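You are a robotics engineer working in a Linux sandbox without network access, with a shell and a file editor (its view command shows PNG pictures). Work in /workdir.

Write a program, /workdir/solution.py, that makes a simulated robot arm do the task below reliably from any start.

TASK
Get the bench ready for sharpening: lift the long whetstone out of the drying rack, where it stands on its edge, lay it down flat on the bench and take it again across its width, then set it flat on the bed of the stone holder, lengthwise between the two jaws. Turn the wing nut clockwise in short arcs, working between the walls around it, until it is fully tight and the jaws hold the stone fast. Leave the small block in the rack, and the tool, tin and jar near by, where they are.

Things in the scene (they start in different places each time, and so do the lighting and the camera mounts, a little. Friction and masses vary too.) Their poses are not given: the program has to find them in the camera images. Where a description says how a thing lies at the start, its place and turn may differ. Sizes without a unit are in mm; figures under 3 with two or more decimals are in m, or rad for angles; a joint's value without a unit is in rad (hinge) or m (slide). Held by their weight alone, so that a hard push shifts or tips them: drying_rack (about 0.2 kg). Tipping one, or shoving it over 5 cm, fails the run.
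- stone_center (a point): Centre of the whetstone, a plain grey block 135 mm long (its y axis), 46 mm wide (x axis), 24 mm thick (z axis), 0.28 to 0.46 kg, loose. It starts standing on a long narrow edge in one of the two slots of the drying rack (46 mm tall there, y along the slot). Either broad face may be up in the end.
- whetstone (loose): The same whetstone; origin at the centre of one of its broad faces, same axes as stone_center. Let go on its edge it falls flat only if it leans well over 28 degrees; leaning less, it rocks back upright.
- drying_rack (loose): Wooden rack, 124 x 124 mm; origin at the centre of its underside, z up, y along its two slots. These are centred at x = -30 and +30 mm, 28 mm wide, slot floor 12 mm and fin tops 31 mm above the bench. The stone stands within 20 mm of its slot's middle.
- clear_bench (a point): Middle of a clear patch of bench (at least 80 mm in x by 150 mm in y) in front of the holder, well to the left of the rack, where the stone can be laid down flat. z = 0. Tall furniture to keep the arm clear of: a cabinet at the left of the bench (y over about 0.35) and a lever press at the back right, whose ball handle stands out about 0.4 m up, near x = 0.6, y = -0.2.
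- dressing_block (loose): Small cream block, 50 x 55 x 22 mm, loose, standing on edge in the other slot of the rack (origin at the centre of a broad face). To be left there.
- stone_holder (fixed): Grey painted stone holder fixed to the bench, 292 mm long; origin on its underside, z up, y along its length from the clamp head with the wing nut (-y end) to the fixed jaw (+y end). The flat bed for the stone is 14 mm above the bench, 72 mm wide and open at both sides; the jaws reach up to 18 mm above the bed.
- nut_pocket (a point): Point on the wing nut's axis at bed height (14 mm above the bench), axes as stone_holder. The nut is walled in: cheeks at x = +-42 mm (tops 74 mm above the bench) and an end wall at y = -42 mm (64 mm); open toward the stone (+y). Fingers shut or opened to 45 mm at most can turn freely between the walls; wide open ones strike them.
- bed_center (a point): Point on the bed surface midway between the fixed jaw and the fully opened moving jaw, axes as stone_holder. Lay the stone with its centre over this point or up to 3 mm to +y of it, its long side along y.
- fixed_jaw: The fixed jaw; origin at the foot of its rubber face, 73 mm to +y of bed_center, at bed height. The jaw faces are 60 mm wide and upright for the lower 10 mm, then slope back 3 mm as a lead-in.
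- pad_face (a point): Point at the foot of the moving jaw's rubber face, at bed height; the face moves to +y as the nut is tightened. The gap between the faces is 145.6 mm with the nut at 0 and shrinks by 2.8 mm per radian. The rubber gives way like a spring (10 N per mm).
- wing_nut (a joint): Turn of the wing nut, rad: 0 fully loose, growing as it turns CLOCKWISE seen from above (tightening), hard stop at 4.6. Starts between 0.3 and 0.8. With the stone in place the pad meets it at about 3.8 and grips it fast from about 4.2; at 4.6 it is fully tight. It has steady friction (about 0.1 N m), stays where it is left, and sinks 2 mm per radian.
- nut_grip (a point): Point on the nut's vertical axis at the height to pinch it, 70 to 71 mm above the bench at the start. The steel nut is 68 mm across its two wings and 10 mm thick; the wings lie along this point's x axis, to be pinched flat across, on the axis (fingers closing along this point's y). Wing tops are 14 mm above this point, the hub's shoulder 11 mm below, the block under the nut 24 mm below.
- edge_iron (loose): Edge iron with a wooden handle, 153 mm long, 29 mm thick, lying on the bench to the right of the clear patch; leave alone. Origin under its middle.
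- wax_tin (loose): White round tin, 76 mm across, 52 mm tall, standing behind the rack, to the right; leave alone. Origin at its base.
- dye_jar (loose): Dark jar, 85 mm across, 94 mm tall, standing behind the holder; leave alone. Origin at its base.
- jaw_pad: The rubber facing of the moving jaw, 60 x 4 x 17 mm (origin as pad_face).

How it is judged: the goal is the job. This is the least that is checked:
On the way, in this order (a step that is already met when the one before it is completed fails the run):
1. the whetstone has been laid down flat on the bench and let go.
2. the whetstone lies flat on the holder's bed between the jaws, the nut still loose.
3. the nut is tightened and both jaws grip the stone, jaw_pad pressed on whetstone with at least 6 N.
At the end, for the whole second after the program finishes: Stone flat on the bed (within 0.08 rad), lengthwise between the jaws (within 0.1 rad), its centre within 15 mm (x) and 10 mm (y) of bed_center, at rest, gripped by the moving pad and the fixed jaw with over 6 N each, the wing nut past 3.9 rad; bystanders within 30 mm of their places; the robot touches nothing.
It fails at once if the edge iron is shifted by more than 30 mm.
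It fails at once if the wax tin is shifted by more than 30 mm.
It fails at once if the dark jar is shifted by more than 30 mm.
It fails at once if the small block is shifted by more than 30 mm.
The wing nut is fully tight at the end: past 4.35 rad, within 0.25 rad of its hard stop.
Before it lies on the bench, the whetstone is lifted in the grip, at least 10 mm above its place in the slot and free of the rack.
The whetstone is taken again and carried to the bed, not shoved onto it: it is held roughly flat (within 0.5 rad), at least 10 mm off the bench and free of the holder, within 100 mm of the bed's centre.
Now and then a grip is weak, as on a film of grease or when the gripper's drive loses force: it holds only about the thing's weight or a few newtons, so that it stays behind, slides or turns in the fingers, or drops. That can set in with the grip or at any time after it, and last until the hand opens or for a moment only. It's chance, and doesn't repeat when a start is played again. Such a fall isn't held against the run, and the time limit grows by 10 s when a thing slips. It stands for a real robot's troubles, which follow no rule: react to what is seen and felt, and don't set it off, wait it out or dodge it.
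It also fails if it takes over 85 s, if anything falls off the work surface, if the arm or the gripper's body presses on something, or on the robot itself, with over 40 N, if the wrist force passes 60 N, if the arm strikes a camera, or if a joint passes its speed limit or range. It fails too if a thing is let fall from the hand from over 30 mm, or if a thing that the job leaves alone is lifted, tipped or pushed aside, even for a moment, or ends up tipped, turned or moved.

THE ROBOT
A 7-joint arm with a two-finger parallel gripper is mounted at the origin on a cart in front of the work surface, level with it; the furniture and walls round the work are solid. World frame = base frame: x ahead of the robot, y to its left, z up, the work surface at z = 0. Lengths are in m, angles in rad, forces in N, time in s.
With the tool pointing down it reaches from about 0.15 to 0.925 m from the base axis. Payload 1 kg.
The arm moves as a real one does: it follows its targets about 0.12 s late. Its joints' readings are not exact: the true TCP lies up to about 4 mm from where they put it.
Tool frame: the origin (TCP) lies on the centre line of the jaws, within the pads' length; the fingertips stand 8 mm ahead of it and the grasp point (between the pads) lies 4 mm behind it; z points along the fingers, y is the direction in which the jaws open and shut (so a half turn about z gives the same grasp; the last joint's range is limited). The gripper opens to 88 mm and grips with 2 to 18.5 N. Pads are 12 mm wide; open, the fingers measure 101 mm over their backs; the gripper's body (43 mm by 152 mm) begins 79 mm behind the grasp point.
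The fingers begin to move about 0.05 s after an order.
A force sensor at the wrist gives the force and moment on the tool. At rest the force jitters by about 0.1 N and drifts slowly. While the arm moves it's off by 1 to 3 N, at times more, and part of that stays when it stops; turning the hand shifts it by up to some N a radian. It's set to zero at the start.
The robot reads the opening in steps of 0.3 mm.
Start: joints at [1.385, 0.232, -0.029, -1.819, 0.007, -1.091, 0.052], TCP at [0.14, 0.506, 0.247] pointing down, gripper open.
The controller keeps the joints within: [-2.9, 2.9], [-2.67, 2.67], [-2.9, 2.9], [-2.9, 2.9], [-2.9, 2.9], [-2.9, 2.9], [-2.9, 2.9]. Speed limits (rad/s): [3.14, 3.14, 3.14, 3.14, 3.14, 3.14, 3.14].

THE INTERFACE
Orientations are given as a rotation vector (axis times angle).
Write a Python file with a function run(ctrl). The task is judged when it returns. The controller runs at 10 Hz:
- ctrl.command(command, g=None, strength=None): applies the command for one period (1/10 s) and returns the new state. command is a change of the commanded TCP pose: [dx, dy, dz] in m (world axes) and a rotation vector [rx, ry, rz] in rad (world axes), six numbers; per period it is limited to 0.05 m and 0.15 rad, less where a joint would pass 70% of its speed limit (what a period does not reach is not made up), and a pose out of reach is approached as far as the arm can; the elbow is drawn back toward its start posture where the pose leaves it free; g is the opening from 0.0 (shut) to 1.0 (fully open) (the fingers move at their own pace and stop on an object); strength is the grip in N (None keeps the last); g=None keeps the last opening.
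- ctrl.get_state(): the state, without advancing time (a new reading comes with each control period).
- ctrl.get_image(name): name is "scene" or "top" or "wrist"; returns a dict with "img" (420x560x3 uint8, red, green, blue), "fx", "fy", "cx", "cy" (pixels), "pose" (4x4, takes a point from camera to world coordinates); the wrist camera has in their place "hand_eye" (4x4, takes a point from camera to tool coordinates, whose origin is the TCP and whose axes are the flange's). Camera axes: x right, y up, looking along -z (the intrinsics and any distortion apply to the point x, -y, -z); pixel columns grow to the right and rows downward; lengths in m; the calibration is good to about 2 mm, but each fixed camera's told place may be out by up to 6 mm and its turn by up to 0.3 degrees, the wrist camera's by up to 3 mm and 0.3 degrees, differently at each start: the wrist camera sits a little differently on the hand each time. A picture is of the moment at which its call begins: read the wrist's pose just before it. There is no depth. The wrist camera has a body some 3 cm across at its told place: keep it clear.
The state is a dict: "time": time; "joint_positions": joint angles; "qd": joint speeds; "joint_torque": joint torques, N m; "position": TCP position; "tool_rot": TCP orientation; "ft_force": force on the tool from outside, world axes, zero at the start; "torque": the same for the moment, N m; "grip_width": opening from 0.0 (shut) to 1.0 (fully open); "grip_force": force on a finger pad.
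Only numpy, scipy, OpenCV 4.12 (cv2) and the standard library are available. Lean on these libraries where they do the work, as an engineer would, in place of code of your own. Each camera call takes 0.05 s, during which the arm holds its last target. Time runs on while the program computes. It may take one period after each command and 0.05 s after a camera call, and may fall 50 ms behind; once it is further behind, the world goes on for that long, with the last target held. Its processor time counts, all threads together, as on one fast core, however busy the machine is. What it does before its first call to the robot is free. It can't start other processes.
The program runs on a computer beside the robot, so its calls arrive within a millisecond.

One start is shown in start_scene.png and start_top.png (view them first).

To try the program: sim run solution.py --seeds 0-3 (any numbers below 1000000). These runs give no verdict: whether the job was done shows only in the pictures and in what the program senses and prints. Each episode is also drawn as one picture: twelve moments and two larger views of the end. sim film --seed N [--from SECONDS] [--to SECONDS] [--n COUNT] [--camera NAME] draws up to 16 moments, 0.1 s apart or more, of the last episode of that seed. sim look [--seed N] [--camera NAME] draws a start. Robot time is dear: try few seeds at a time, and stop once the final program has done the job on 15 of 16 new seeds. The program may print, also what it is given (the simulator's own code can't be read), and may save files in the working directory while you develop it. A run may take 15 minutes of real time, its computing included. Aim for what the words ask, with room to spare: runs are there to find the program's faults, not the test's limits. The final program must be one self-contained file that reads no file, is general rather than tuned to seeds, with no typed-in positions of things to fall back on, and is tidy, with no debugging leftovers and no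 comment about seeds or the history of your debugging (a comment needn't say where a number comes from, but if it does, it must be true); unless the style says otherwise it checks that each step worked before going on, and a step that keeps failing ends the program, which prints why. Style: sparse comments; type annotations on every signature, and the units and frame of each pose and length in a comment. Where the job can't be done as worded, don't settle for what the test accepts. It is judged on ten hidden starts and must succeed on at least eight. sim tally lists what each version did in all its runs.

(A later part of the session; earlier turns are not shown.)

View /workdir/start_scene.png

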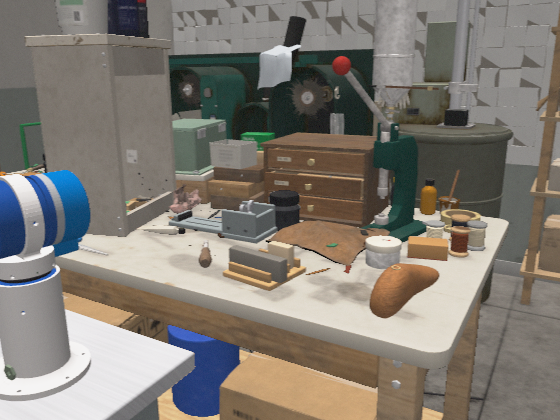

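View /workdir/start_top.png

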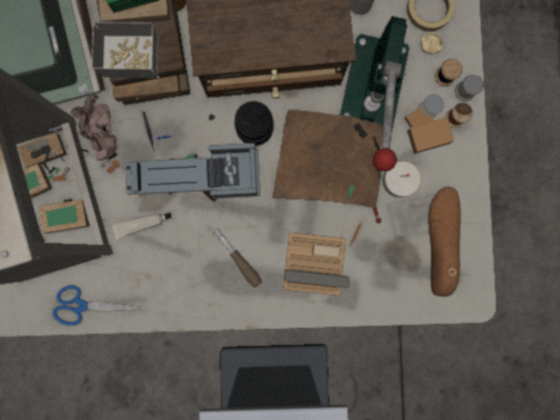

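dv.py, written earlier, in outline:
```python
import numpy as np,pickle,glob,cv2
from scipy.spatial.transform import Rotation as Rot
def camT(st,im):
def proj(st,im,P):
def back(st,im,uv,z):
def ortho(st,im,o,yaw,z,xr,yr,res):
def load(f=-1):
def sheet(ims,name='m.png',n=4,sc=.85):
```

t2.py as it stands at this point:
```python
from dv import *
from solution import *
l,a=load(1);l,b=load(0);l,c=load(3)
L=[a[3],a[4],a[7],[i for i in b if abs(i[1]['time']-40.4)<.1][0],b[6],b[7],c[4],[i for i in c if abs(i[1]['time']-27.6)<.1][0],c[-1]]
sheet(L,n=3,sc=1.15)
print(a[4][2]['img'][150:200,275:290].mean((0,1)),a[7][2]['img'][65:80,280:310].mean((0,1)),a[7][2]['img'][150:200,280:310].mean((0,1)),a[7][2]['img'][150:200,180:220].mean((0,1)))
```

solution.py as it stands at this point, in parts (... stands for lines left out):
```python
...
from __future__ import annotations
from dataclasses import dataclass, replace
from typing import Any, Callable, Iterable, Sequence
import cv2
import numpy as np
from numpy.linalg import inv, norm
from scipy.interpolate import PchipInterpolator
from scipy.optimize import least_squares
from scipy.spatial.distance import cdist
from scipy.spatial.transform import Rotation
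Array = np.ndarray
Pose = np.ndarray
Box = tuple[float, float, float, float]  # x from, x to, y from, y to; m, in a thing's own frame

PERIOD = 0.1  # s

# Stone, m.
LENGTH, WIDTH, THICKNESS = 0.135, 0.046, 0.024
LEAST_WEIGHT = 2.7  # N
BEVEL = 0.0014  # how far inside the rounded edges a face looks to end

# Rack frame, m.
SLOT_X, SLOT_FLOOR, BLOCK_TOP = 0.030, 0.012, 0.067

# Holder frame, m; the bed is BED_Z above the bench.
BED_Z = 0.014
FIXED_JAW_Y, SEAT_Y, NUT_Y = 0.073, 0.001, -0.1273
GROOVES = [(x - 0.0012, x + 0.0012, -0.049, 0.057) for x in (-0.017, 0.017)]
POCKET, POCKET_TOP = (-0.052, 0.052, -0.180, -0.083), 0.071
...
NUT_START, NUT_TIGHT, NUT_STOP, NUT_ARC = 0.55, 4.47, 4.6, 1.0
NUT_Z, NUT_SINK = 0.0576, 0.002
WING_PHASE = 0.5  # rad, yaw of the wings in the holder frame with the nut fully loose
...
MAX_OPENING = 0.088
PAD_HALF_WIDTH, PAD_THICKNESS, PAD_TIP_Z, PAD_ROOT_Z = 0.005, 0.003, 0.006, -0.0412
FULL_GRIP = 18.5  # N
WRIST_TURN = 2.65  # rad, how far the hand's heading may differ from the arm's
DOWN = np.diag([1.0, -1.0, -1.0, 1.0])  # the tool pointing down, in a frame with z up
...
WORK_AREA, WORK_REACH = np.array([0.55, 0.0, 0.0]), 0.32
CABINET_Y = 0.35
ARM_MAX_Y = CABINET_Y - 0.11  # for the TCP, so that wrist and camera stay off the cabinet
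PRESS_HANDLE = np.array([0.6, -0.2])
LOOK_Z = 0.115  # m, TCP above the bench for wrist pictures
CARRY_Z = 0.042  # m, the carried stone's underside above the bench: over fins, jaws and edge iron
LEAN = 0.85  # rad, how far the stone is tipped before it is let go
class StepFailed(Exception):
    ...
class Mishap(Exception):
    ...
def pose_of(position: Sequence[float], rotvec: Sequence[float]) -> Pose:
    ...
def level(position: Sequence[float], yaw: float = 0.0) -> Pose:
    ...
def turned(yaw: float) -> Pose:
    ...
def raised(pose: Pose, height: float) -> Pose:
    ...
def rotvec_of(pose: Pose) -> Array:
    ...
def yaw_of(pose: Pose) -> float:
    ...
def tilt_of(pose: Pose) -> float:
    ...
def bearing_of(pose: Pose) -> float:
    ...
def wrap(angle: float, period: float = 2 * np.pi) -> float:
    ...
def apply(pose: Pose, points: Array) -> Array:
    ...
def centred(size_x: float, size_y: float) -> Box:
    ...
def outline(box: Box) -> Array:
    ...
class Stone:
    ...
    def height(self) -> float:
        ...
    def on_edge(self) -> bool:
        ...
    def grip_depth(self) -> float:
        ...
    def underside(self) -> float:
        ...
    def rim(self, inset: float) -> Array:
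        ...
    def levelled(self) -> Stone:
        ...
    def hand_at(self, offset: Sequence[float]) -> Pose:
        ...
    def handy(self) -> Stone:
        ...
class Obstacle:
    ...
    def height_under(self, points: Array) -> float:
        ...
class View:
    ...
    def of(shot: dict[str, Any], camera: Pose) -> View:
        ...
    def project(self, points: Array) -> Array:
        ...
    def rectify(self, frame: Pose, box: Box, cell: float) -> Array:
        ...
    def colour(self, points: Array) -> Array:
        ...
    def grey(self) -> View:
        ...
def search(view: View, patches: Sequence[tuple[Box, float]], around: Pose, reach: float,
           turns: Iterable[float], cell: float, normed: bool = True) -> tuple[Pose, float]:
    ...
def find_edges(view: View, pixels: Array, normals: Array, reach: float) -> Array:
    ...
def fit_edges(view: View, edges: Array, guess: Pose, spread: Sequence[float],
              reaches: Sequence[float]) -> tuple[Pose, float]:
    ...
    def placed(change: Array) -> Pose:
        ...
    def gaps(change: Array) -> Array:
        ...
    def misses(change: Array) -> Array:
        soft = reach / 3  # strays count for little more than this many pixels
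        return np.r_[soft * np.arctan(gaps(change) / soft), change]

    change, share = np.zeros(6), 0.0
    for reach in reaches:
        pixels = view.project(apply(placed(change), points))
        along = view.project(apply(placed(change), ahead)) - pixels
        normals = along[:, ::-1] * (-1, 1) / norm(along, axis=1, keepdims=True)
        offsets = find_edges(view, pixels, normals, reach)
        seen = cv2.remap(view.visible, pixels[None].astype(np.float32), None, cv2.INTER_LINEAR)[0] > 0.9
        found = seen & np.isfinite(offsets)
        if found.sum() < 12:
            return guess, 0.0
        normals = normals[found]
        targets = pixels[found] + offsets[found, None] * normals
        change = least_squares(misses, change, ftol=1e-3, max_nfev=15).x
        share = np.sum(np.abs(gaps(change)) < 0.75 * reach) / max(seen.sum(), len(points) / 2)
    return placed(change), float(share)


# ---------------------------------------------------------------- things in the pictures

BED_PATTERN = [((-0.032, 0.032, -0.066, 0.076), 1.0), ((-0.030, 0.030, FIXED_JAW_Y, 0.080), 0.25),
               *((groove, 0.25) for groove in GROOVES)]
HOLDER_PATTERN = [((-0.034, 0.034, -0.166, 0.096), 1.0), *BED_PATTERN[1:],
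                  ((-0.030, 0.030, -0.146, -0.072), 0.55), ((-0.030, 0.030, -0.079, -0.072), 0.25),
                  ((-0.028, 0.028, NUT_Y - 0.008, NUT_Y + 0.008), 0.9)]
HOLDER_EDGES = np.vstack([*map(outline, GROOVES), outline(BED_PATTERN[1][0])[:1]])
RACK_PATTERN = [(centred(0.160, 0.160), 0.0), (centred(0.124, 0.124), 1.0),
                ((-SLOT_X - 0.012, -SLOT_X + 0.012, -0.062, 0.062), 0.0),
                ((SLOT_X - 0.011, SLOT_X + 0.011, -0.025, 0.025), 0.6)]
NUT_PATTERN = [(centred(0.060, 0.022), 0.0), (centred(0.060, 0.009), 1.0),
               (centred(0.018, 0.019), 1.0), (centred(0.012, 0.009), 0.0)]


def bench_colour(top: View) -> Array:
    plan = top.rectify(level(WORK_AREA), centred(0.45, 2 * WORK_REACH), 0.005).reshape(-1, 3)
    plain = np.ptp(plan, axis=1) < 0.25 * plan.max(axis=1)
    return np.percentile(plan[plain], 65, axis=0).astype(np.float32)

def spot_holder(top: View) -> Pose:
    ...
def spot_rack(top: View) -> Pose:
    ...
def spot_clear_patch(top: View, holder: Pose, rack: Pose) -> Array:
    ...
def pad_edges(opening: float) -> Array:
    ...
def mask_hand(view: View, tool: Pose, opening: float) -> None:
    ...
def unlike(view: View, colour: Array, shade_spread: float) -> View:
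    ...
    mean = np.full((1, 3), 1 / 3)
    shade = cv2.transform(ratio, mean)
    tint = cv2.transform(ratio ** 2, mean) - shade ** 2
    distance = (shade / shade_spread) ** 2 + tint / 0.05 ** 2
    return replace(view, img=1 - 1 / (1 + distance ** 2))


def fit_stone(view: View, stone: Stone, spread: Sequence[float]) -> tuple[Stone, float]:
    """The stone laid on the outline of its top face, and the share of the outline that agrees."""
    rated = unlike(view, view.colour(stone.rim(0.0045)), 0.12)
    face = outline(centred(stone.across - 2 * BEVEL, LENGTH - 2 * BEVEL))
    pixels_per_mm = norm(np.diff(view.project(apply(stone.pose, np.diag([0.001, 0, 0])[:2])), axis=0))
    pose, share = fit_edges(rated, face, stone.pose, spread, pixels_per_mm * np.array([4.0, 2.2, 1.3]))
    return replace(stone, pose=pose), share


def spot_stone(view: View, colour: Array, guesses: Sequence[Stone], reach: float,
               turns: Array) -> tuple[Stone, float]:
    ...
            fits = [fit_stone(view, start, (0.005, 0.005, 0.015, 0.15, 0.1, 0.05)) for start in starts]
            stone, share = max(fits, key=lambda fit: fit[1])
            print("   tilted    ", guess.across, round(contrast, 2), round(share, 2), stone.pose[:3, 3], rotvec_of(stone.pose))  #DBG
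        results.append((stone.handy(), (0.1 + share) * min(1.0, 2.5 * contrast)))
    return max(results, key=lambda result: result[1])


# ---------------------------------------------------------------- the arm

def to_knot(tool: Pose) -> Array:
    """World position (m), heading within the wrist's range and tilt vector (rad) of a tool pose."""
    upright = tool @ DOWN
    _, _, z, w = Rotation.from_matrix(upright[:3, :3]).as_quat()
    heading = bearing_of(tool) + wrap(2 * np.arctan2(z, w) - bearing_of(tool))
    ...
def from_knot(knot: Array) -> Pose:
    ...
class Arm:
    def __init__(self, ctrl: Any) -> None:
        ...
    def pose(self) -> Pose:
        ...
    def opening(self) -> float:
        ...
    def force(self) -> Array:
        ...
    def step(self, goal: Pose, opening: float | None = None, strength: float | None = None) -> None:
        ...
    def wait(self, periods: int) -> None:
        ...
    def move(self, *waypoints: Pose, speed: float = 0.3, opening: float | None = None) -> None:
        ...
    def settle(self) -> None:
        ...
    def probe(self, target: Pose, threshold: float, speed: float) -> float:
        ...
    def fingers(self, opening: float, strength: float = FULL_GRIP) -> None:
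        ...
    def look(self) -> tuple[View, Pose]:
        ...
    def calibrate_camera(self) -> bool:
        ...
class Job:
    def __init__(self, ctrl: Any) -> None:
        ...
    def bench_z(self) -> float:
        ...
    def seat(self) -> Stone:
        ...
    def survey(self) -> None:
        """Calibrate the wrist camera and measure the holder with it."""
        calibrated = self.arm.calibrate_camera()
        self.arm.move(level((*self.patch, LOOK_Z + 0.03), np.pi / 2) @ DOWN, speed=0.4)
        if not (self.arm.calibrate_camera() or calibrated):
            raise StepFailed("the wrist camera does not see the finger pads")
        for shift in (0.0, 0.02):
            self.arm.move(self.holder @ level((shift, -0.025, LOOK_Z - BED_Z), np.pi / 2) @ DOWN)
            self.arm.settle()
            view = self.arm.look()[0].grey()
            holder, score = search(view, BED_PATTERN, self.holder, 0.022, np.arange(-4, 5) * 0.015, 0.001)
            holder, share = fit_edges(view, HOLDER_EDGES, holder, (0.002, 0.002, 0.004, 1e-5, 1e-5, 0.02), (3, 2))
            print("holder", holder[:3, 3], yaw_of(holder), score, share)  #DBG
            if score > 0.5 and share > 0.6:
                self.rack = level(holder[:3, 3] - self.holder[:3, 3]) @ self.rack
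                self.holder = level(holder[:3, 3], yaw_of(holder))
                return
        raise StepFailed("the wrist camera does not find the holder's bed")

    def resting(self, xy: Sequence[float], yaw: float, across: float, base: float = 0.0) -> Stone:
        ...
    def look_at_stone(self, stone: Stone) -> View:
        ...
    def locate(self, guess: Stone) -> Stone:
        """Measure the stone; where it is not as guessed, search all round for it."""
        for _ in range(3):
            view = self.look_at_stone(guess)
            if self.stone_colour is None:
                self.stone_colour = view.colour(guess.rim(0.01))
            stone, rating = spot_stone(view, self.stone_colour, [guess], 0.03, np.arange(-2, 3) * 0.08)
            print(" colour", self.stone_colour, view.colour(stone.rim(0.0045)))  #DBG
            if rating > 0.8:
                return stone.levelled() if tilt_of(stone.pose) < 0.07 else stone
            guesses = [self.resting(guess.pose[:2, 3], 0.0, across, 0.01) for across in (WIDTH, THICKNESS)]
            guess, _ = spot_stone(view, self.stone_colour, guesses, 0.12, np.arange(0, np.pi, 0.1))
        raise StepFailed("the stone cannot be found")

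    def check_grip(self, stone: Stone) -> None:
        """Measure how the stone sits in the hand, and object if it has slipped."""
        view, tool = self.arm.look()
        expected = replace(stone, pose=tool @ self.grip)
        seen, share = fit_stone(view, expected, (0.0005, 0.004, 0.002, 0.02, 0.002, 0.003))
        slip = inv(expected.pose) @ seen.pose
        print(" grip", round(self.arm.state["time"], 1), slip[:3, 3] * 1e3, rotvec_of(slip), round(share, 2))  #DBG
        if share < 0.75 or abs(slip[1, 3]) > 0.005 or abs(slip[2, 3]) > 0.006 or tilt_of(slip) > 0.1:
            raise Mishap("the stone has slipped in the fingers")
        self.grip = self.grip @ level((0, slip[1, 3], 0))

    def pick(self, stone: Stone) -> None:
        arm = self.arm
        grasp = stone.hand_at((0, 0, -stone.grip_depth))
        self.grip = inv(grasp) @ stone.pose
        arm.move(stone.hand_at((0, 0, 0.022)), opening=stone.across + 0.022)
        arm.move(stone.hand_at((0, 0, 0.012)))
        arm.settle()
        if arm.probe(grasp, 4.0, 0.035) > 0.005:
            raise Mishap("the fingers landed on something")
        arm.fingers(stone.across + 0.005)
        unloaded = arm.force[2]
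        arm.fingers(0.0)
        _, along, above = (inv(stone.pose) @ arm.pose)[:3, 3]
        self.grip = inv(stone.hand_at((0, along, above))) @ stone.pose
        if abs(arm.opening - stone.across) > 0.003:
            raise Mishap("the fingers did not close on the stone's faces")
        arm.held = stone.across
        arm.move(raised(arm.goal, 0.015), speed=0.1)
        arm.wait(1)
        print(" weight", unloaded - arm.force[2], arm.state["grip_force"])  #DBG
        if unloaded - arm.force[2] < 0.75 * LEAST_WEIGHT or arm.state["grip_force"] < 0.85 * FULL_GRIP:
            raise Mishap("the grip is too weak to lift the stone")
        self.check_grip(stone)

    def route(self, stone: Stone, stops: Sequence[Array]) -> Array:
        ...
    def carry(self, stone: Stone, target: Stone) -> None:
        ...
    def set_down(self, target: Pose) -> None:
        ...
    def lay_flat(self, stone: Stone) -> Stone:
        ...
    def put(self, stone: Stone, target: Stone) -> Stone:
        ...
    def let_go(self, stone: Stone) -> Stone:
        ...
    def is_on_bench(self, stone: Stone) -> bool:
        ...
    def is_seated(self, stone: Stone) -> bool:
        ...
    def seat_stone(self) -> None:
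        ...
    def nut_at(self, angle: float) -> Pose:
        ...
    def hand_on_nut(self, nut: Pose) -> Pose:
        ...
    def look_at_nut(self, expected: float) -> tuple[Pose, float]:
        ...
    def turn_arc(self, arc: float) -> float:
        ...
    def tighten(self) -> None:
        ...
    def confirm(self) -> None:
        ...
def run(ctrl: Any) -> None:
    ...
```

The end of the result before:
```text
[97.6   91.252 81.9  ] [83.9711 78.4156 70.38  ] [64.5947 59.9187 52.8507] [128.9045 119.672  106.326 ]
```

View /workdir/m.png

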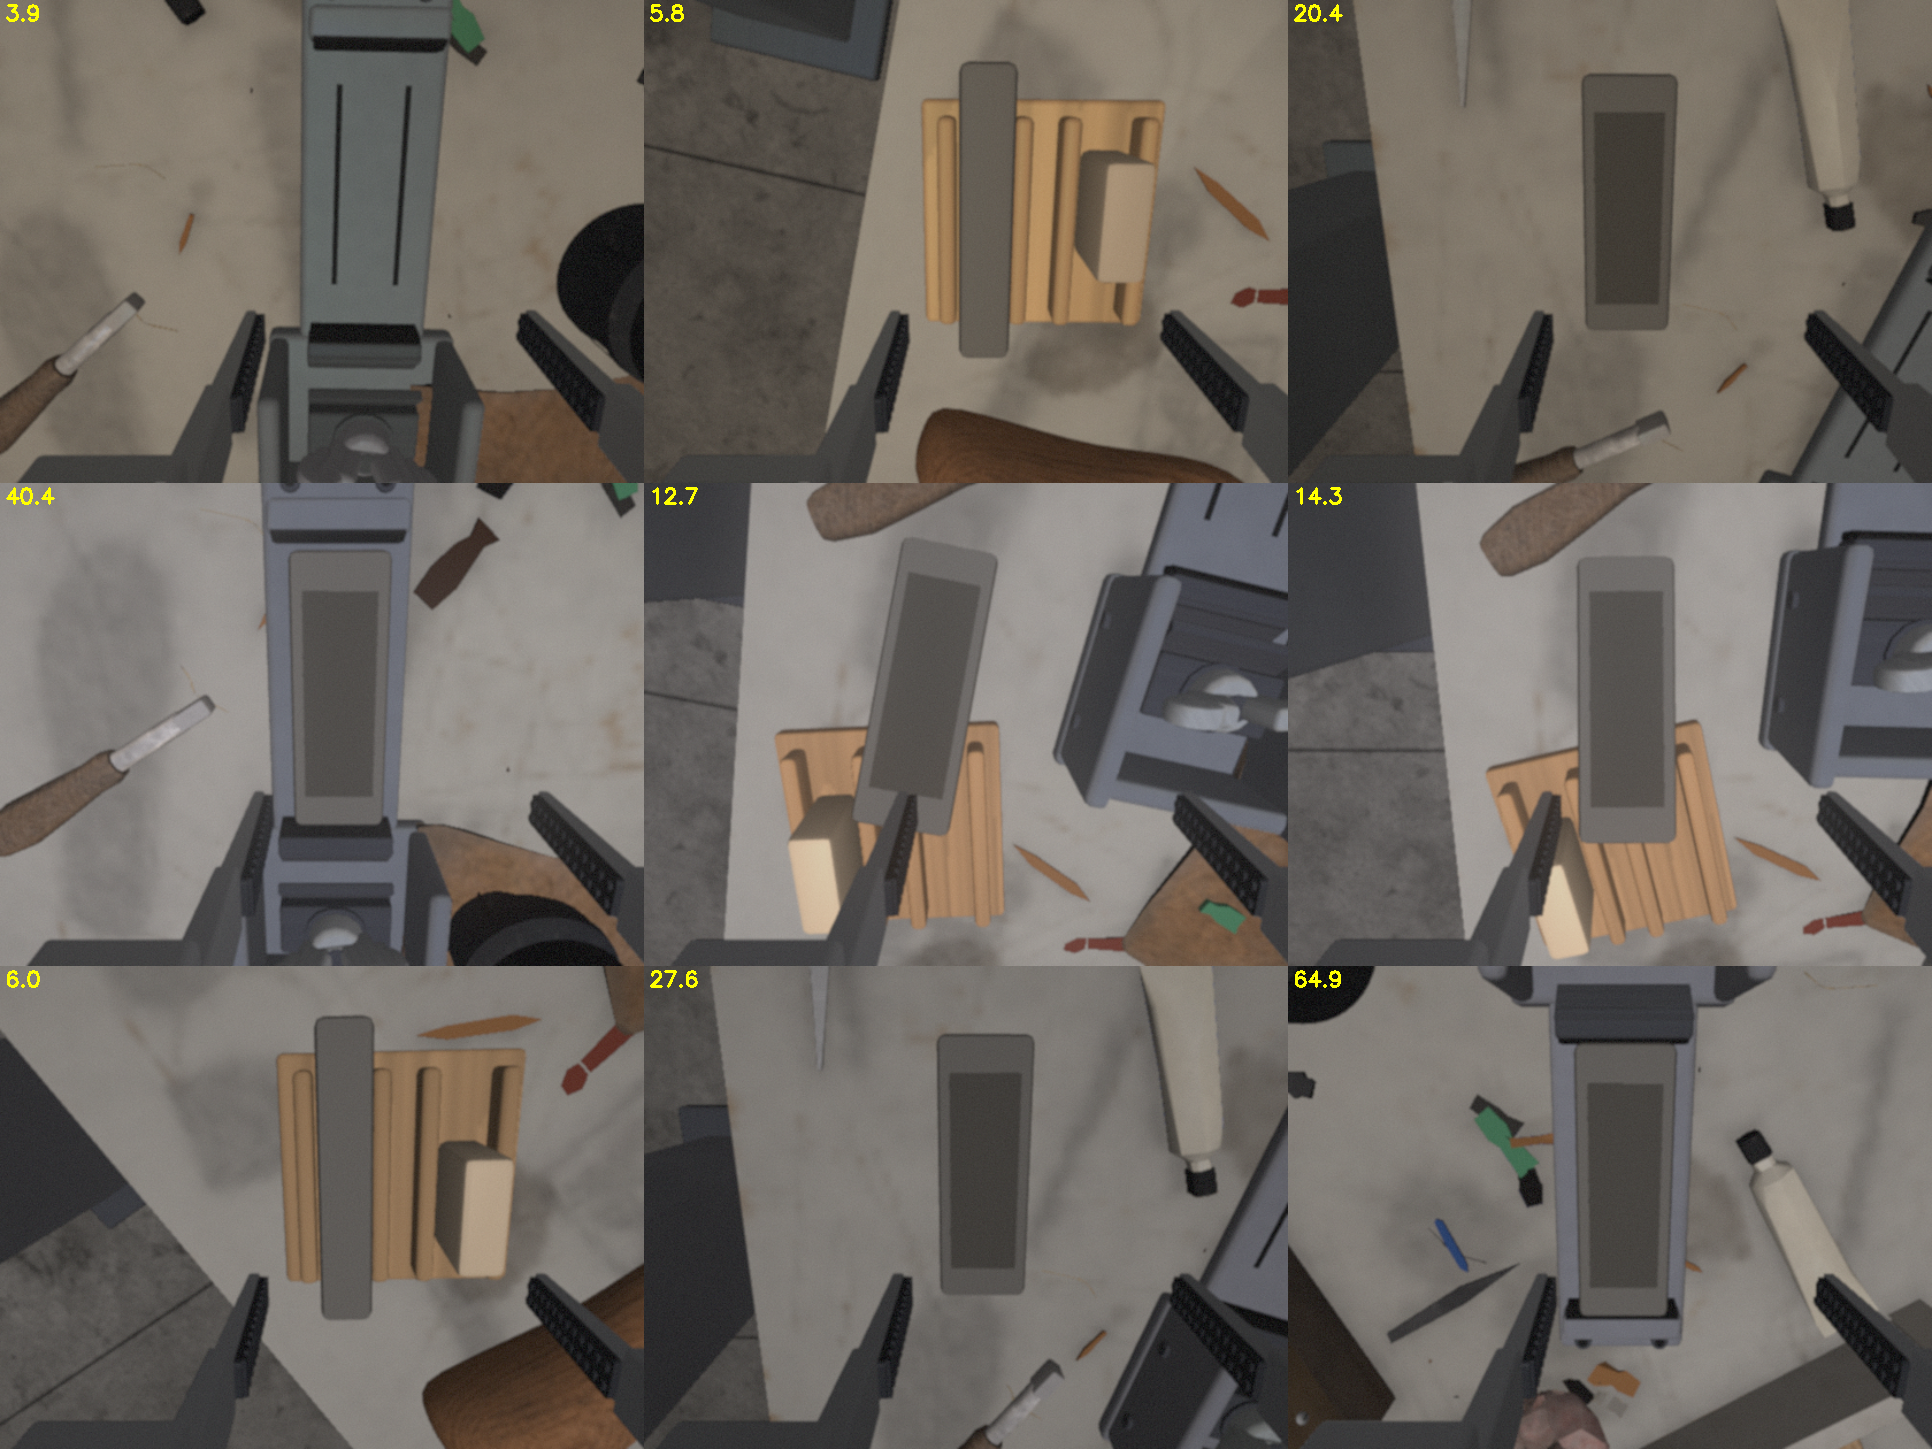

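```bash
cd /workdir; cat > t2.py <<'E'
from dv import *
from solution import *
out=[]
for f in range(4):
    l,ims=load(f)
    for n,st,im in ims:
        if n!='wrist' or abs(st['grip_width']*88-46)>1.5 or st['grip_force']<10: continue
        v=View.of(im,im['hand_eye']);mask_hand(v,np.eye(4),.046)
        s=Stone(inv(Stone(np.eye(4),.046).hand_at((0,0,-.012))),.046)
        s,sh=fit_stone(v,s,(.003,.005,.003,.02,.002,.01))
for f,ts in ((1,(20.4,)),(3,(27.6,37.8,64.9)),(0,(24.8,40.4)),(2,(19.9,29.7))):
    l,ims=load(f)
    n,st,im=ims[2];vv=View.of(im,im['hand_eye']).grey();pads,_=fit_edges(vv,pad_edges(.088),np.eye(4),[.003]*3+[1e-5]*3,(13,5));pads,_=fit_edges(vv,pad_edges(.088),pads,(.001,.001,.001,.004,1e-5,.002),(2,))
    for t in ts:
        n,st,im=[i for i in ims if abs(i[1]['time']-t)<.1][0]
        tool=pose_of(st['position'],st['tool_rot']);v=View.of(im,tool@inv(pads)@im['hand_eye']);mask_hand(v,tool,.088)
        z=.0236 if t<28 else .0376
        g=tool@inv(Stone(np.eye(4),.046).hand_at((.02,-.02,0)));g[2,3]=z;g=level(g[:3,3],yaw_of(g))
        c=v.colour(Stone(g,.046).rim(.012))/.77
        u=unlike(v,.87*c,.25);p,_=search(u,[(centred(.062,.151),1.),(centred(.043,.132),0.)],g,.02,np.arange(-4,5)*.01,.001,False)
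        s,sh=fit_stone(v,Stone(p,.046),(.003,.003,1e-6,1e-5,1e-5,.03))
        P=v.grey().rectify(s.pose,centred(.06,.15),.0001)
        a=np.abs(np.gradient(P[:,400:1100].mean(1)));b=np.abs(np.gradient(P[200:400].mean(0)))
        cen=lambda a,i,j:(a[i:j]**3@np.arange(i,j)/np.sum(a[i:j]**3)+.5)/10
        x0,x1,y0,y1=cen(a,100,170)-30,cen(a,430,500)-30,cen(b,150,300)-75,cen(b,1200,1350)-75
        print(t,round(sh,2),np.array([x0,x1,y0,y1,x1-x0,y1-y0]))
im=cv2.imread('start_scene.png');a=cv2.resize(im[235:295,215:315],None,fx=8,fy=8,interpolation=cv2.INTER_CUBIC)
b=cv2.resize(pickle.load(open(sorted(glob.glob('d/q_*'))[1],'rb'))[1][0][3]['img'][215:275,220:320,::-1],None,fx=8,fy=8,interpolation=cv2.INTER_CUBIC)
cv2.imwrite('m.png',np.hstack([a,b]))
E
python3 t2.py
```

View /workdir/m.png

```text
20.4 0.28 [-14.9627  16.5833 -54.6853  51.5581  31.546  106.2433]
27.6 0.23 [-19.3293  16.722  -53.114   53.7943  36.0513 106.9083]
37.8 0.98 [-17.0575  17.0376 -50.4916  49.8947  34.0951 100.3863]
64.9 1.0 [-16.9743  17.0886 -50.7288  49.8262  34.0629 100.555 ]
24.8 0.22 [-16.8148  14.4255 -45.3906  54.5681  31.2403  99.9588]
40.4 0.85 [-17.0598  17.0496 -50.5578  49.6799  34.1094 100.2377]
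19.9 0.24 [-16.8875  16.244  -51.1306  54.3891  33.1315 105.5197]
29.7 0.98 [-17.6797  16.3845 -51.5577  48.8081  34.0642 100.3658]
```

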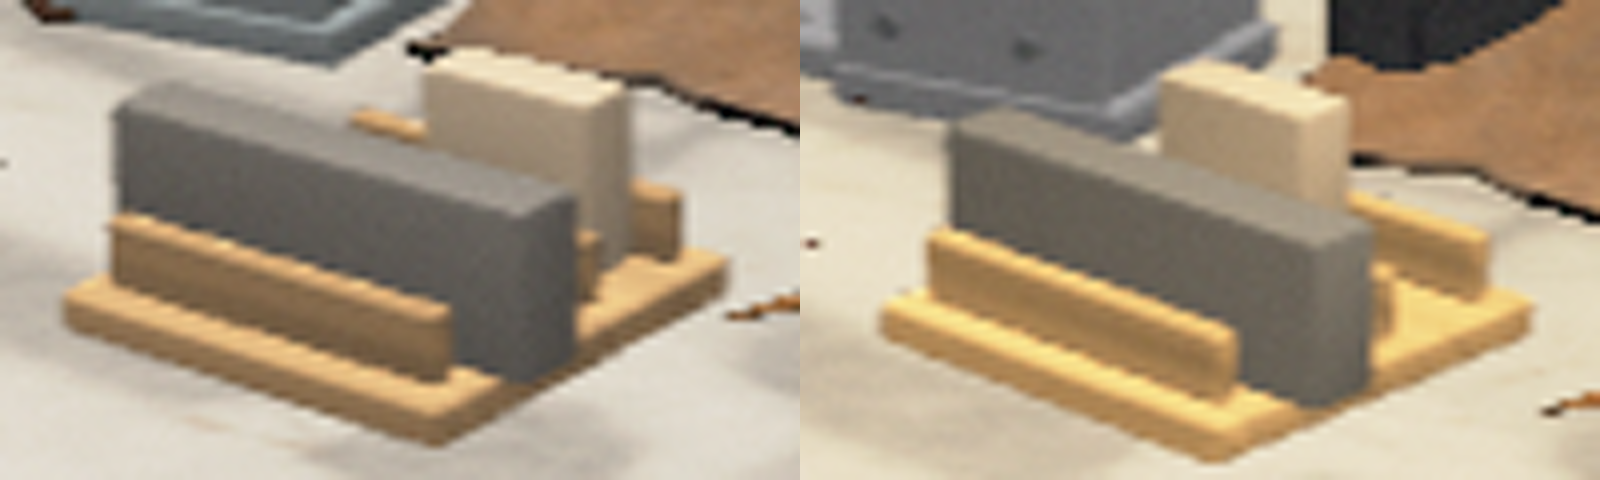

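```bash
cd /workdir; python3 - <<'E'
s=open('solution.py').read()
def rep(a,b):
    global s
    assert s.count(a)==1,(s.count(a),a)
    s=s.replace(a,b)
a=s.index("def fit_stone(");b=s.index("# ---------------------------------------------------------------- the arm")
s=s[:a]+'''def fit_rectangle(view: View, stone: Stone, box: Box, spread: Sequence[float],
                  reaches: Sequence[float]) -> tuple[Stone, float]:
    """fit_edges for a dark box on the stone's top face, with the reaches in m."""
    step = view.project(apply(stone.pose, np.array([(0, 0, 0), (0.001, 0, 0)])))
    pixels_per_m = norm(step[1] - step[0]) / 0.001
    pose, share = fit_edges(view, outline(box), stone.pose, spread, pixels_per_m * np.array(reaches))
    return replace(stone, pose=pose), share


def fit_face(view: View, stone: Stone, spread: Sequence[float]) -> tuple[Stone, float]:
    rated = unlike(view, view.colour(stone.rim(0.0045)), 0.12)
    face = centred(stone.across - 2 * BEVEL, LENGTH - 2 * BEVEL)
    return fit_rectangle(rated, stone, face, spread, (0.004, 0.0022, 0.0013))


def measure_stone(view: View, rough: Stone) -> tuple[Stone, float]:
    """Exact pose from a rough level one, and the share of edges that agree with it."""
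    free = (0.005, 0.005, 0.015, 0.15, 0.1, 0.05)
    starts = [replace(rough, pose=rough.pose @ pose_of((0, 0, 0), (pitch, 0, 0))) for pitch in (0, -0.2, 0.2)]
    for start in () if rough.on_edge else starts:
        stone, share = fit_rectangle(view.grey(), start, WORN_PANEL, free, (0.005, 0.002, 0.0008))
        if share > 0.9:
            return stone, share
    # The rounded outline tells tilt poorly, so a tilt is believed only if it fits much better.
    stone, share = fit_face(view, rough, (0.003, 0.003, 0.008, 1e-5, 1e-5, 0.03))
    if share < 0.85:
        tilted = max((fit_face(view, start, free) for start in starts), key=lambda fit: fit[1])
        if tilted[1] > share + 0.12:
            return tilted
    return stone, share


def spot_stone(view: View, colour: Array, guesses: Sequence[Stone], reach: float,
               turns: Array) -> tuple[Stone, float]:
    """The stone that fits the view best, from within `reach` m of the guesses, and its rating."""
    lightings = [unlike(view, gain * colour, 0.25) for gain in (0.7, 0.87, 1.05)]
    for rated in lightings:
        rated.img[view.visible == 0] = 0.7
    results = []
    for guess in guesses:
        pattern = [(centred(guess.across + 0.016, LENGTH + 0.016), 1.0),
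                   (centred(guess.across - 2 * BEVEL, LENGTH - 2 * BEVEL), 0.0)]
        matches = [(rated, *search(rated, pattern, guess.levelled().pose, reach, turns, 0.003, normed=False))
                   for rated in lightings]
        rated, pose, _ = max(matches, key=lambda match: match[2])
        pose, contrast = search(rated, pattern, pose, 0.006, np.arange(-4, 5) * 0.015, 0.001, normed=False)
        stone, share = measure_stone(view, replace(guess, pose=pose))
        print("   stone cand", guess.across, round(contrast, 2), round(share, 2), stone.pose[:3, 3], rotvec_of(turned(-yaw_of(stone.pose)) @ stone.pose))  #DBG
        results.append((stone.handy(), (0.1 + share) * min(1.0, 2.5 * contrast)))
    return max(results, key=lambda result: result[1])


'''+s[b:]
rep("fit_stone(view, expected","fit_face(view, expected")
rep("LEAST_WEIGHT = ","WORN_PANEL = (-0.017, 0.017, -0.050, 0.050)  # darker middle of one broad face\nLEAST_WEIGHT = ")
rep("if unloaded - arm.force[2] < 0.75 * LEAST_WEIGHT","if unloaded - arm.force[2] < 0.8 * LEAST_WEIGHT")
open('solution.py','w').write(s)
E
cat > t2.py <<'E'
from dv import *
from solution import *
import time
for f in range(4):
    l,ims=load(f);print('---')
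    n,st,im=ims[2];vv=View.of(im,im['hand_eye']).grey();pads,_=fit_edges(vv,pad_edges(.088),np.eye(4),[.003]*3+[1e-5]*3,(13,5));pads,_=fit_edges(vv,pad_edges(.088),pads,(.001,.001,.001,.004,1e-5,.002),(2,))
    col=None
    for n,st,im in ims[4:]:
        if st['grip_width']<.9: continue
        tool=pose_of(st['position'],st['tool_rot']);v=View.of(im,tool@inv(pads)@im['hand_eye']);mask_hand(v,tool,.088)
        g=tool@inv(Stone(np.eye(4),.046).hand_at((.02,-.02,0)))
        if col is None: g[2,3]=.058;col=v.colour(Stone(g,.024).rim(.01))
        t=time.process_time()
        s,r=spot_stone(v,col,[Stone(level((*g[:2,3],.01+.07-a)),a) for a in (.046,.024)],.12,np.arange(0,np.pi,.1))
        print(round(st['time'],1),s.across,round(r,2),s.pose[:3,3],round(tilt_of(s.pose),3),round(time.process_time()-t,2))
E
python3 t2.py
```

```text
---
   stone cand 0.046 0.42 0.48 [ 0.4433 -0.1513  0.0266] [ 0. -0. -0.]
   stone cand 0.024 0.76 0.96 [ 0.4503 -0.1527  0.058 ] [ 0. -0. -0.]
5.3 0.024 1.06 [ 0.4503 -0.1527  0.058 ] 0.0 0.53
   stone cand 0.046 0.68 1.0 [ 0.4274 -0.0766  0.043 ] [ 0.2726  0.0093 -0.0013]
   stone cand 0.024 0.44 0.58 [ 0.4389 -0.0807  0.05  ] [0. 0. 0.]
12.7 0.046 1.1 [ 0.4274 -0.0766  0.043 ] 0.273 0.34
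   stone cand 0.046 0.7 1.0 [ 0.4276 -0.077   0.0433] [-0.2669 -0.0025 -0.0003]
   stone cand 0.024 0.43 0.59 [ 0.4171 -0.0804  0.0515] [-0.  0. -0.]
14.3 0.046 1.1 [ 0.4276 -0.077   0.0433] 0.267 0.36
   stone cand 0.046 0.78 1.0 [0.4333 0.1836 0.0242] [ 0.0109  0.0043 -0.    ]
   stone cand 0.024 0.43 0.54 [0.4239 0.1826 0.0454] [ 0. -0. -0.]
24.8 0.046 1.1 [0.4333 0.1836 0.0242] 0.012 0.31
   stone cand 0.046 0.78 1.0 [0.4356 0.1832 0.0244] [ 0.0094 -0.0077  0.    ]
   stone cand 0.024 0.43 0.54 [0.4266 0.1819 0.0497] [ 0. -0.  0.]
31.1 0.046 1.1 [0.4356 0.1832 0.0244] 0.012 0.35
   stone cand 0.046 0.72 0.99 [0.561  0.072  0.0384] [-0.0073 -0.0036 -0.    ]
   stone cand 0.024 0.43 0.64 [0.5714 0.0806 0.0521] [-0.  0. -0.]
40.4 0.046 1.09 [0.561  0.072  0.0384] 0.008 0.29
   stone cand 0.046 0.72 1.0 [0.5601 0.0723 0.0384] [-0.0039  0.004   0.    ]
   stone cand 0.024 0.43 0.64 [0.5703 0.0808 0.052 ] [ 0. -0.  0.]
49.2 0.046 1.1 [0.5601 0.0723 0.0384] 0.006 0.36
   stone cand 0.046 0.72 1.0 [0.5597 0.0761 0.0381] [ 0.0031  0.0135 -0.    ]
   stone cand 0.024 0.45 0.68 [0.572  0.0755 0.0432] [-0. -0. -0.]
74.3 0.046 1.1 [0.5597 0.0761 0.0381] 0.014 0.34
---
   stone cand 0.046 0.5 0.67 [ 0.3065 -0.2353  0.0257] [-0. -0. -0.]
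   stone cand 0.024 0.82 1.0 [ 0.3874 -0.2173  0.057 ] [-0.  0.  0.]
5.8 0.024 1.1 [ 0.3874 -0.2173  0.057 ] 0.0 0.55
   stone cand 0.046 0.78 1.0 [0.4597 0.2223 0.024 ] [ 0.0077  0.0186 -0.0001]
   stone cand 0.024 0.42 0.0 [0.4938 0.3256 0.056 ] [ 0.  0. -0.]
20.4 0.046 1.1 [0.4597 0.2223 0.024 ] 0.02 0.26
   stone cand 0.046 0.78 1.0 [0.4596 0.2222 0.0239] [-0.0051  0.0107  0.    ]
   stone cand 0.024 0.42 0.55 [0.4489 0.2371 0.0502] [-0.3328 -0.0092 -0.0015]
21.4 0.046 1.1 [0.4596 0.2222 0.0239] 0.012 0.36
   stone cand 0.046 0.78 1.0 [0.4596 0.2225 0.0246] [ 0.0022 -0.0126  0.    ]
   stone cand 0.024 0.42 0.57 [0.4484 0.2349 0.0445] [-0.1468 -0.0018 -0.0001]
22.2 0.046 1.1 [0.4596 0.2225 0.0246] 0.013 0.35
---
   stone cand 0.046 0.47 0.19 [ 0.4171 -0.2274  0.0277] [-0.3497 -0.0244 -0.0043]
   stone cand 0.024 0.8 1.0 [ 0.4162 -0.2174  0.0591] [ 0. -0.  0.]
5.7 0.024 1.1 [ 0.4162 -0.2174  0.0591] 0.0 0.37
   stone cand 0.046 0.67 1.0 [0.4543 0.2166 0.024 ] [ 0.003  -0.0066  0.    ]
   stone cand 0.024 0.43 0.0 [0.4283 0.3216 0.056 ] [0. 0. 0.]
19.9 0.046 1.1 [0.4543 0.2166 0.024 ] 0.007 0.25
   stone cand 0.046 0.69 1.0 [0.5996 0.0832 0.038 ] [ 0.002   0.0042 -0.    ]
   stone cand 0.024 0.43 0.0 [0.6063 0.1931 0.056 ] [ 0.  0. -0.]
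29.7 0.046 1.1 [0.5996 0.0832 0.038 ] 0.005 0.23
   stone cand 0.046 0.63 0.91 [0.5926 0.0775 0.0152] [ 0.0836 -0.0122  0.0005]
   stone cand 0.024 0.44 0.49 [0.6065 0.0752 0.0543] [-0. -0.  0.]
60.2 0.046 1.01 [0.5926 0.0775 0.0152] 0.084 0.54
---
   stone cand 0.046 0.47 0.62 [ 0.4373 -0.202   0.0046] [-0.2538  0.0619  0.0079]
   stone cand 0.024 0.86 0.99 [ 0.429  -0.2049  0.057 ] [-0.  0.  0.]
6.0 0.024 1.09 [ 0.429  -0.2049  0.057 ] 0.0 0.51
   stone cand 0.046 0.48 0.61 [ 0.4341 -0.2053  0.0169] [-0.0204  0.4898  0.0051]
   stone cand 0.024 0.86 1.0 [ 0.4292 -0.2048  0.0569] [-0.  0. -0.]
13.4 0.024 1.1 [ 0.4292 -0.2048  0.0569] 0.0 0.48
   stone cand 0.046 0.72 1.0 [0.4577 0.2235 0.0241] [-0.0058  0.0051  0.    ]
   stone cand 0.024 0.43 0.0 [0.4931 0.3238 0.056 ] [ 0.  0. -0.]
27.6 0.046 1.1 [0.4577 0.2235 0.0241] 0.008 0.28
   stone cand 0.046 0.69 1.0 [0.6398 0.2133 0.0383] [-0.0037 -0.0084 -0.    ]
   stone cand 0.024 0.44 0.57 [0.6514 0.219  0.0523] [-0. -0. -0.]
37.8 0.046 1.1 [0.6398 0.2133 0.0383] 0.009 0.36
   stone cand 0.046 0.67 1.0 [0.641  0.2179 0.0379] [-0.013   0.0026  0.    ]
   stone cand 0.024 0.44 0.68 [0.6484 0.206  0.0546] [-0. -0.  0.]
64.9 0.046 1.1 [0.641  0.2179 0.0379] 0.013 0.38
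```

```bash
cd /workdir; cat > t3.py <<'E'
from dv import *
from solution import *
import solution as S
l,ims=load(2)
n,st,im=ims[2];vv=View.of(im,im['hand_eye']).grey();pads,_=fit_edges(vv,pad_edges(.088),np.eye(4),[.003]*3+[1e-5]*3,(13,5));pads,_=fit_edges(vv,pad_edges(.088),pads,(.001,.001,.001,.004,1e-5,.002),(2,));print(pads[:3,3])
V=[]
for n,st,im in (ims[4],ims[-1]):
    tool=pose_of(st['position'],st['tool_rot']);v=View.of(im,tool@inv(pads)@im['hand_eye']);mask_hand(v,tool,.088);V.append(v)
    g=tool@inv(Stone(np.eye(4),.046).hand_at((.02,-.02,0)))
    if len(V)==1: g[2,3]=.058;col=v.colour(Stone(g,.024).rim(.01))
I=cv2.resize(cv2.convertScaleAbs(im['img'][:,:,::-1],alpha=1.6),None,fx=3,fy=3)
fr=S.fit_rectangle
def spy(view,stone,box,sp,re):
    r=fr(view,stone,box,sp,re);print(box,stone.pose[:3,3],yaw_of(stone.pose),r[0].pose[:3,3],r[1])
    if box==WORN_PANEL and tilt_of(stone.pose)<.01:
        for T,c in((stone.pose,(0,0,255)),(r[0].pose,(0,255,0))): cv2.polylines(I,[((view.project(apply(T,outline(box)[:,0]))+.5)*3).astype('i4')],True,c)
    return r
S.fit_rectangle=spy
spot_stone(v,col,[Stone(level((*g[:2,3],.034)),.046)],.12,np.arange(0,np.pi,.1))
cv2.imwrite('m.png',I)
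E
python3 t3.py
```

View /workdir/m.png

```text
[-0.0018  0.001   0.001 ]
(-0.017, 0.017, -0.05, 0.05) [0.5944 0.0774 0.034 ] 2.7700000000000005 [0.5961 0.0767 0.0378] 0.6585365853658537
(-0.017, 0.017, -0.05, 0.05) [0.5944 0.0774 0.034 ] 2.7700000000000005 [0.5959 0.0761 0.0378] 0.7073170731707317
(-0.017, 0.017, -0.05, 0.05) [0.5944 0.0774 0.034 ] 2.7700000000000005 [0.5964 0.0774 0.038 ] 0.6829268292682927
(-0.0216, 0.0216, -0.0661, 0.0661) [0.5944 0.0774 0.034 ] 2.7700000000000005 [0.5951 0.0807 0.0247] 0.5681818181818182
(-0.0216, 0.0216, -0.0661, 0.0661) [0.5944 0.0774 0.034 ] 2.7700000000000005 [0.5936 0.0801 0.0235] 0.8522727272727273
(-0.0216, 0.0216, -0.0661, 0.0661) [0.5944 0.0774 0.034 ] 2.7700000000000005 [0.5939 0.0802 0.028 ] 0.7613636363636364
(-0.0216, 0.0216, -0.0661, 0.0661) [0.5944 0.0774 0.034 ] 2.7700000000000005 [0.5926 0.0775 0.0152] 0.9090909090909091
   stone cand 0.046 0.63 0.91 [0.5926 0.0775 0.0152] [ 0.0836 -0.0122  0.0005]
```

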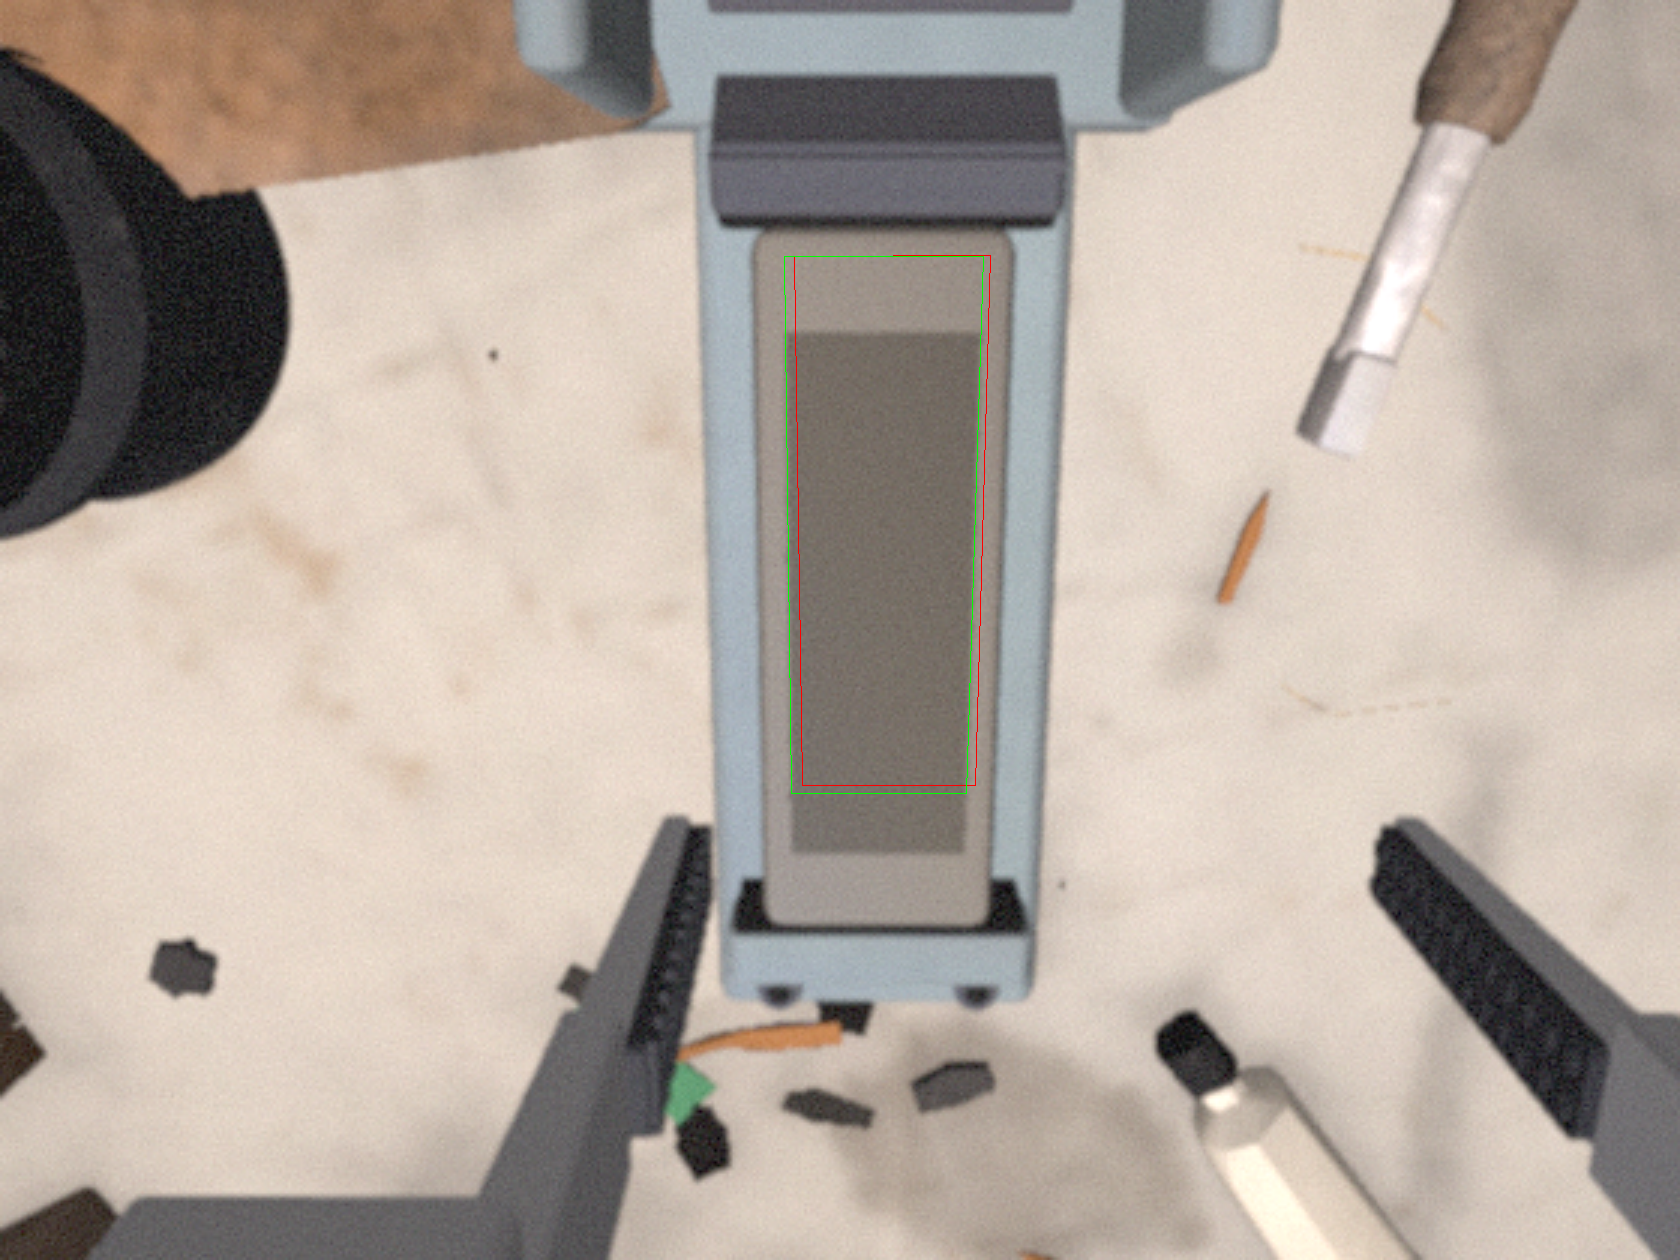

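```bash
cd /workdir; python3 - <<'E'
s=open('solution.py').read()
a=s.index("def measure_stone(");b=s.index("# ---------------------------------------------------------------- the arm")
s=s[:a]+'''def fit_tilted(fit: Callable[[Stone, Sequence[float]], tuple[Stone, float]],
               rough: Stone) -> tuple[Stone, float]:
    """Best of the fits, free to tilt, that start level and with either end up."""
    starts = [replace(rough, pose=rough.pose @ pose_of((0, 0, 0), (pitch, 0, 0))) for pitch in (0, -0.2, 0.2)]
    return max((fit(start, (0.005, 0.005, 0.015, 0.15, 0.1, 0.05)) for start in starts),
               key=lambda result: result[1])


def spot_by_panel(view: View, guess: Stone, reach: float, turns: Array) -> tuple[Stone, float]:
    grey = view.grey()
    pose, _ = search(grey, PANEL_PATTERN, guess.levelled().pose, reach, turns, 0.002)
    pose, score = search(grey, PANEL_PATTERN, pose, 0.004, FINE_TURNS, 0.001)
    if score < 0.4:
        return guess, 0.0
    return fit_tilted(lambda start, spread: fit_rectangle(grey, start, WORN_PANEL, spread, (0.005, 0.002, 0.0008)),
                      replace(guess, pose=pose))


def spot_by_colour(view: View, colour: Array, guess: Stone, reach: float, turns: Array) -> tuple[Stone, float]:
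    pattern = [(centred(guess.across + 0.016, LENGTH + 0.016), 1.0),
               (centred(guess.across - 2 * BEVEL, LENGTH - 2 * BEVEL), 0.0)]
    matches = []
    for light in (0.82, 1.0, 1.2):
        rated = unlike(view, light * colour, 0.22)
        rated.img[view.visible == 0] = 0.7
        matches.append((rated, *search(rated, pattern, guess.levelled().pose, reach, turns, 0.003, normed=False)))
    rated, pose, _ = max(matches, key=lambda match: match[2])
    pose, contrast = search(rated, pattern, pose, 0.006, FINE_TURNS, 0.001, normed=False)
    rough = replace(guess, pose=pose)
    stone, share = fit_face(view, rough, (0.003, 0.003, 0.008, 1e-5, 1e-5, 0.03))
    if share < 0.85:
        # The rounded outline tells tilt poorly, so a tilt is believed only if it fits much better.
        tilted, tilted_share = fit_tilted(lambda start, spread: fit_face(view, start, spread), rough)
        if tilted_share > share + 0.12:
            stone, share = tilted, tilted_share
    print("   colour cand", guess.across, round(contrast, 2), round(share, 2), stone.pose[:3, 3], round(tilt_of(stone.pose), 3))  #DBG
    return stone, share * min(1.0, 2.2 * contrast)


def spot_stone(view: View, colour: Array, guesses: Sequence[Stone], reach: float,
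               turns: Array) -> tuple[Stone, float]:
    """The stone that fits the view best, from within `reach` m of the guesses, rated from 0 to 1."""
    results = []
    for guess in guesses:
        if not guess.on_edge:
            stone, share = spot_by_panel(view, guess, reach, turns)
            print("   panel cand", round(share, 2), stone.pose[:3, 3], round(tilt_of(stone.pose), 3))  #DBG
            if share > 0.9:
                return stone.handy(), share
        results.append(spot_by_colour(view, colour, guess, reach, turns))
    stone, rating = max(results, key=lambda result: result[1])
    return (stone if rating > 0.2 else guesses[0]).handy(), rating


'''+s[b:]
s=s.replace("NUT_PATTERN = ","PANEL_PATTERN = [(centred(0.042, 0.128), 1.0), (WORN_PANEL, 0.0)]\nNUT_PATTERN = ")
s=s.replace('''               (centred(0.018, 0.019), 1.0), (centred(0.012, 0.009), 0.0)]
''','''               (centred(0.018, 0.019), 1.0), (centred(0.012, 0.009), 0.0)]
FINE_TURNS = np.arange(-4, 5) * 0.015  # rad
''')
s=s.replace("0.022, np.arange(-4, 5) * 0.015, 0.001)","0.022, FINE_TURNS, 0.001)")
s=s.replace("if rating > 0.8:","if rating > 0.7:")
s=s.replace('''            print(" colour", self.stone_colour, view.colour(stone.rim(0.0045)))  #DBG\n''','')
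open('solution.py','w').write(s)
E
cat >> t2.py <<'E'
        if s.across>.03:
            m=np.zeros((420,560),'u1');cv2.fillConvexPoly(m,v.project(apply(s.pose,outline(centred(.037,.104))[:,0])).astype('i4'),1)
            img=v.img.copy();img[m>0]=v.colour(s.rim(.0045))
            s2,r=spot_stone(replace(v,img=img),col,[Stone(level((*g[:2,3],.01+.07-a)),a) for a in (.046,.024)],.12,np.arange(0,np.pi,.1))
            print('      PLAIN',s2.across,round(r,2),(s2.pose[:3,3]-s.pose[:3,3])*1e3,round(tilt_of(s2.pose),3))
E
python3 t2.py | grep -v cand
```

```text
---
5.3 0.024 0.96 [ 0.4503 -0.1527  0.058 ] 0.0 0.45
12.7 0.046 0.93 [ 0.4279 -0.0792  0.0509] 0.165 0.54
      PLAIN 0.046 0.91 [ 0.2008  1.7293 -4.2157] 0.239
14.3 0.046 1.0 [ 0.4276 -0.0769  0.0433] 0.274 0.12
      PLAIN 0.046 0.9 [0.2804 1.3442 3.14  ] 0.248
24.8 0.046 1.0 [0.4333 0.1836 0.0242] 0.011 0.12
      PLAIN 0.046 0.97 [0.3964 0.1524 0.1828] 0.0
31.1 0.046 0.94 [0.4362 0.1833 0.0245] 0.0 0.34
      PLAIN 0.046 0.95 [ 0.0125  0.0047 -0.071 ] 0.0
40.4 0.046 0.84 [0.561  0.0724 0.0368] 0.0 0.53
      PLAIN 0.046 0.88 [ 0.017  -0.0479 -0.0957] 0.0
49.2 0.046 1.0 [0.5601 0.0723 0.0384] 0.005 0.14
      PLAIN 0.046 0.89 [ 0.0179  0.3309 -1.6494] 0.0
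74.3 0.046 1.0 [0.5597 0.0761 0.0381] 0.011 0.14
      PLAIN 0.046 1.0 [ 0.0898 -0.1208 -0.9054] 0.0
---
5.8 0.024 1.0 [ 0.3874 -0.2173  0.0569] 0.0 0.42
20.4 0.046 0.92 [0.4594 0.2222 0.0225] 0.0 0.41
      PLAIN 0.046 0.92 [-0.0018  0.0004 -0.0019] 0.0
21.4 0.046 0.98 [0.4593 0.2223 0.0228] 0.0 0.36
      PLAIN 0.046 0.98 [-0.0515  0.0258  0.1627] 0.0
22.2 0.046 0.91 [0.4594 0.2221 0.0222] 0.0 0.39
      PLAIN 0.046 0.91 [0. 0. 0.] 0.0
---
5.7 0.024 1.0 [ 0.4162 -0.2174  0.0591] 0.0 0.38
19.9 0.046 0.98 [0.4548 0.2178 0.0257] 0.0 0.52
      PLAIN 0.046 0.98 [0.0238 0.0173 0.1062] 0.0
29.7 0.046 1.0 [0.6005 0.0841 0.0382] 0.0 0.25
      PLAIN 0.046 0.95 [ 0.1889 -0.0247 -0.2909] 0.0
60.2 0.046 1.0 [0.6008 0.0886 0.0379] 0.009 0.12
      PLAIN 0.046 1.0 [ 0.4106  0.1485 -1.9636] 0.0
---
6.0 0.024 0.99 [ 0.429  -0.2049  0.057 ] 0.0 0.39
13.4 0.024 1.0 [ 0.4292 -0.2048  0.0569] 0.0 0.43
27.6 0.046 0.98 [0.458  0.2234 0.0232] 0.0 0.4
      PLAIN 0.046 0.98 [ 0.0003  0.0011 -0.0031] 0.0
37.8 0.046 0.99 [0.64   0.2135 0.0366] 0.0 0.48
      PLAIN 0.046 0.99 [-0.0111 -0.008  -0.0439] 0.0
64.9 0.046 1.0 [0.641  0.2179 0.0379] 0.013 0.11
      PLAIN 0.046 1.0 [ 0.0011 -0.1621 -0.7584] 0.0
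```

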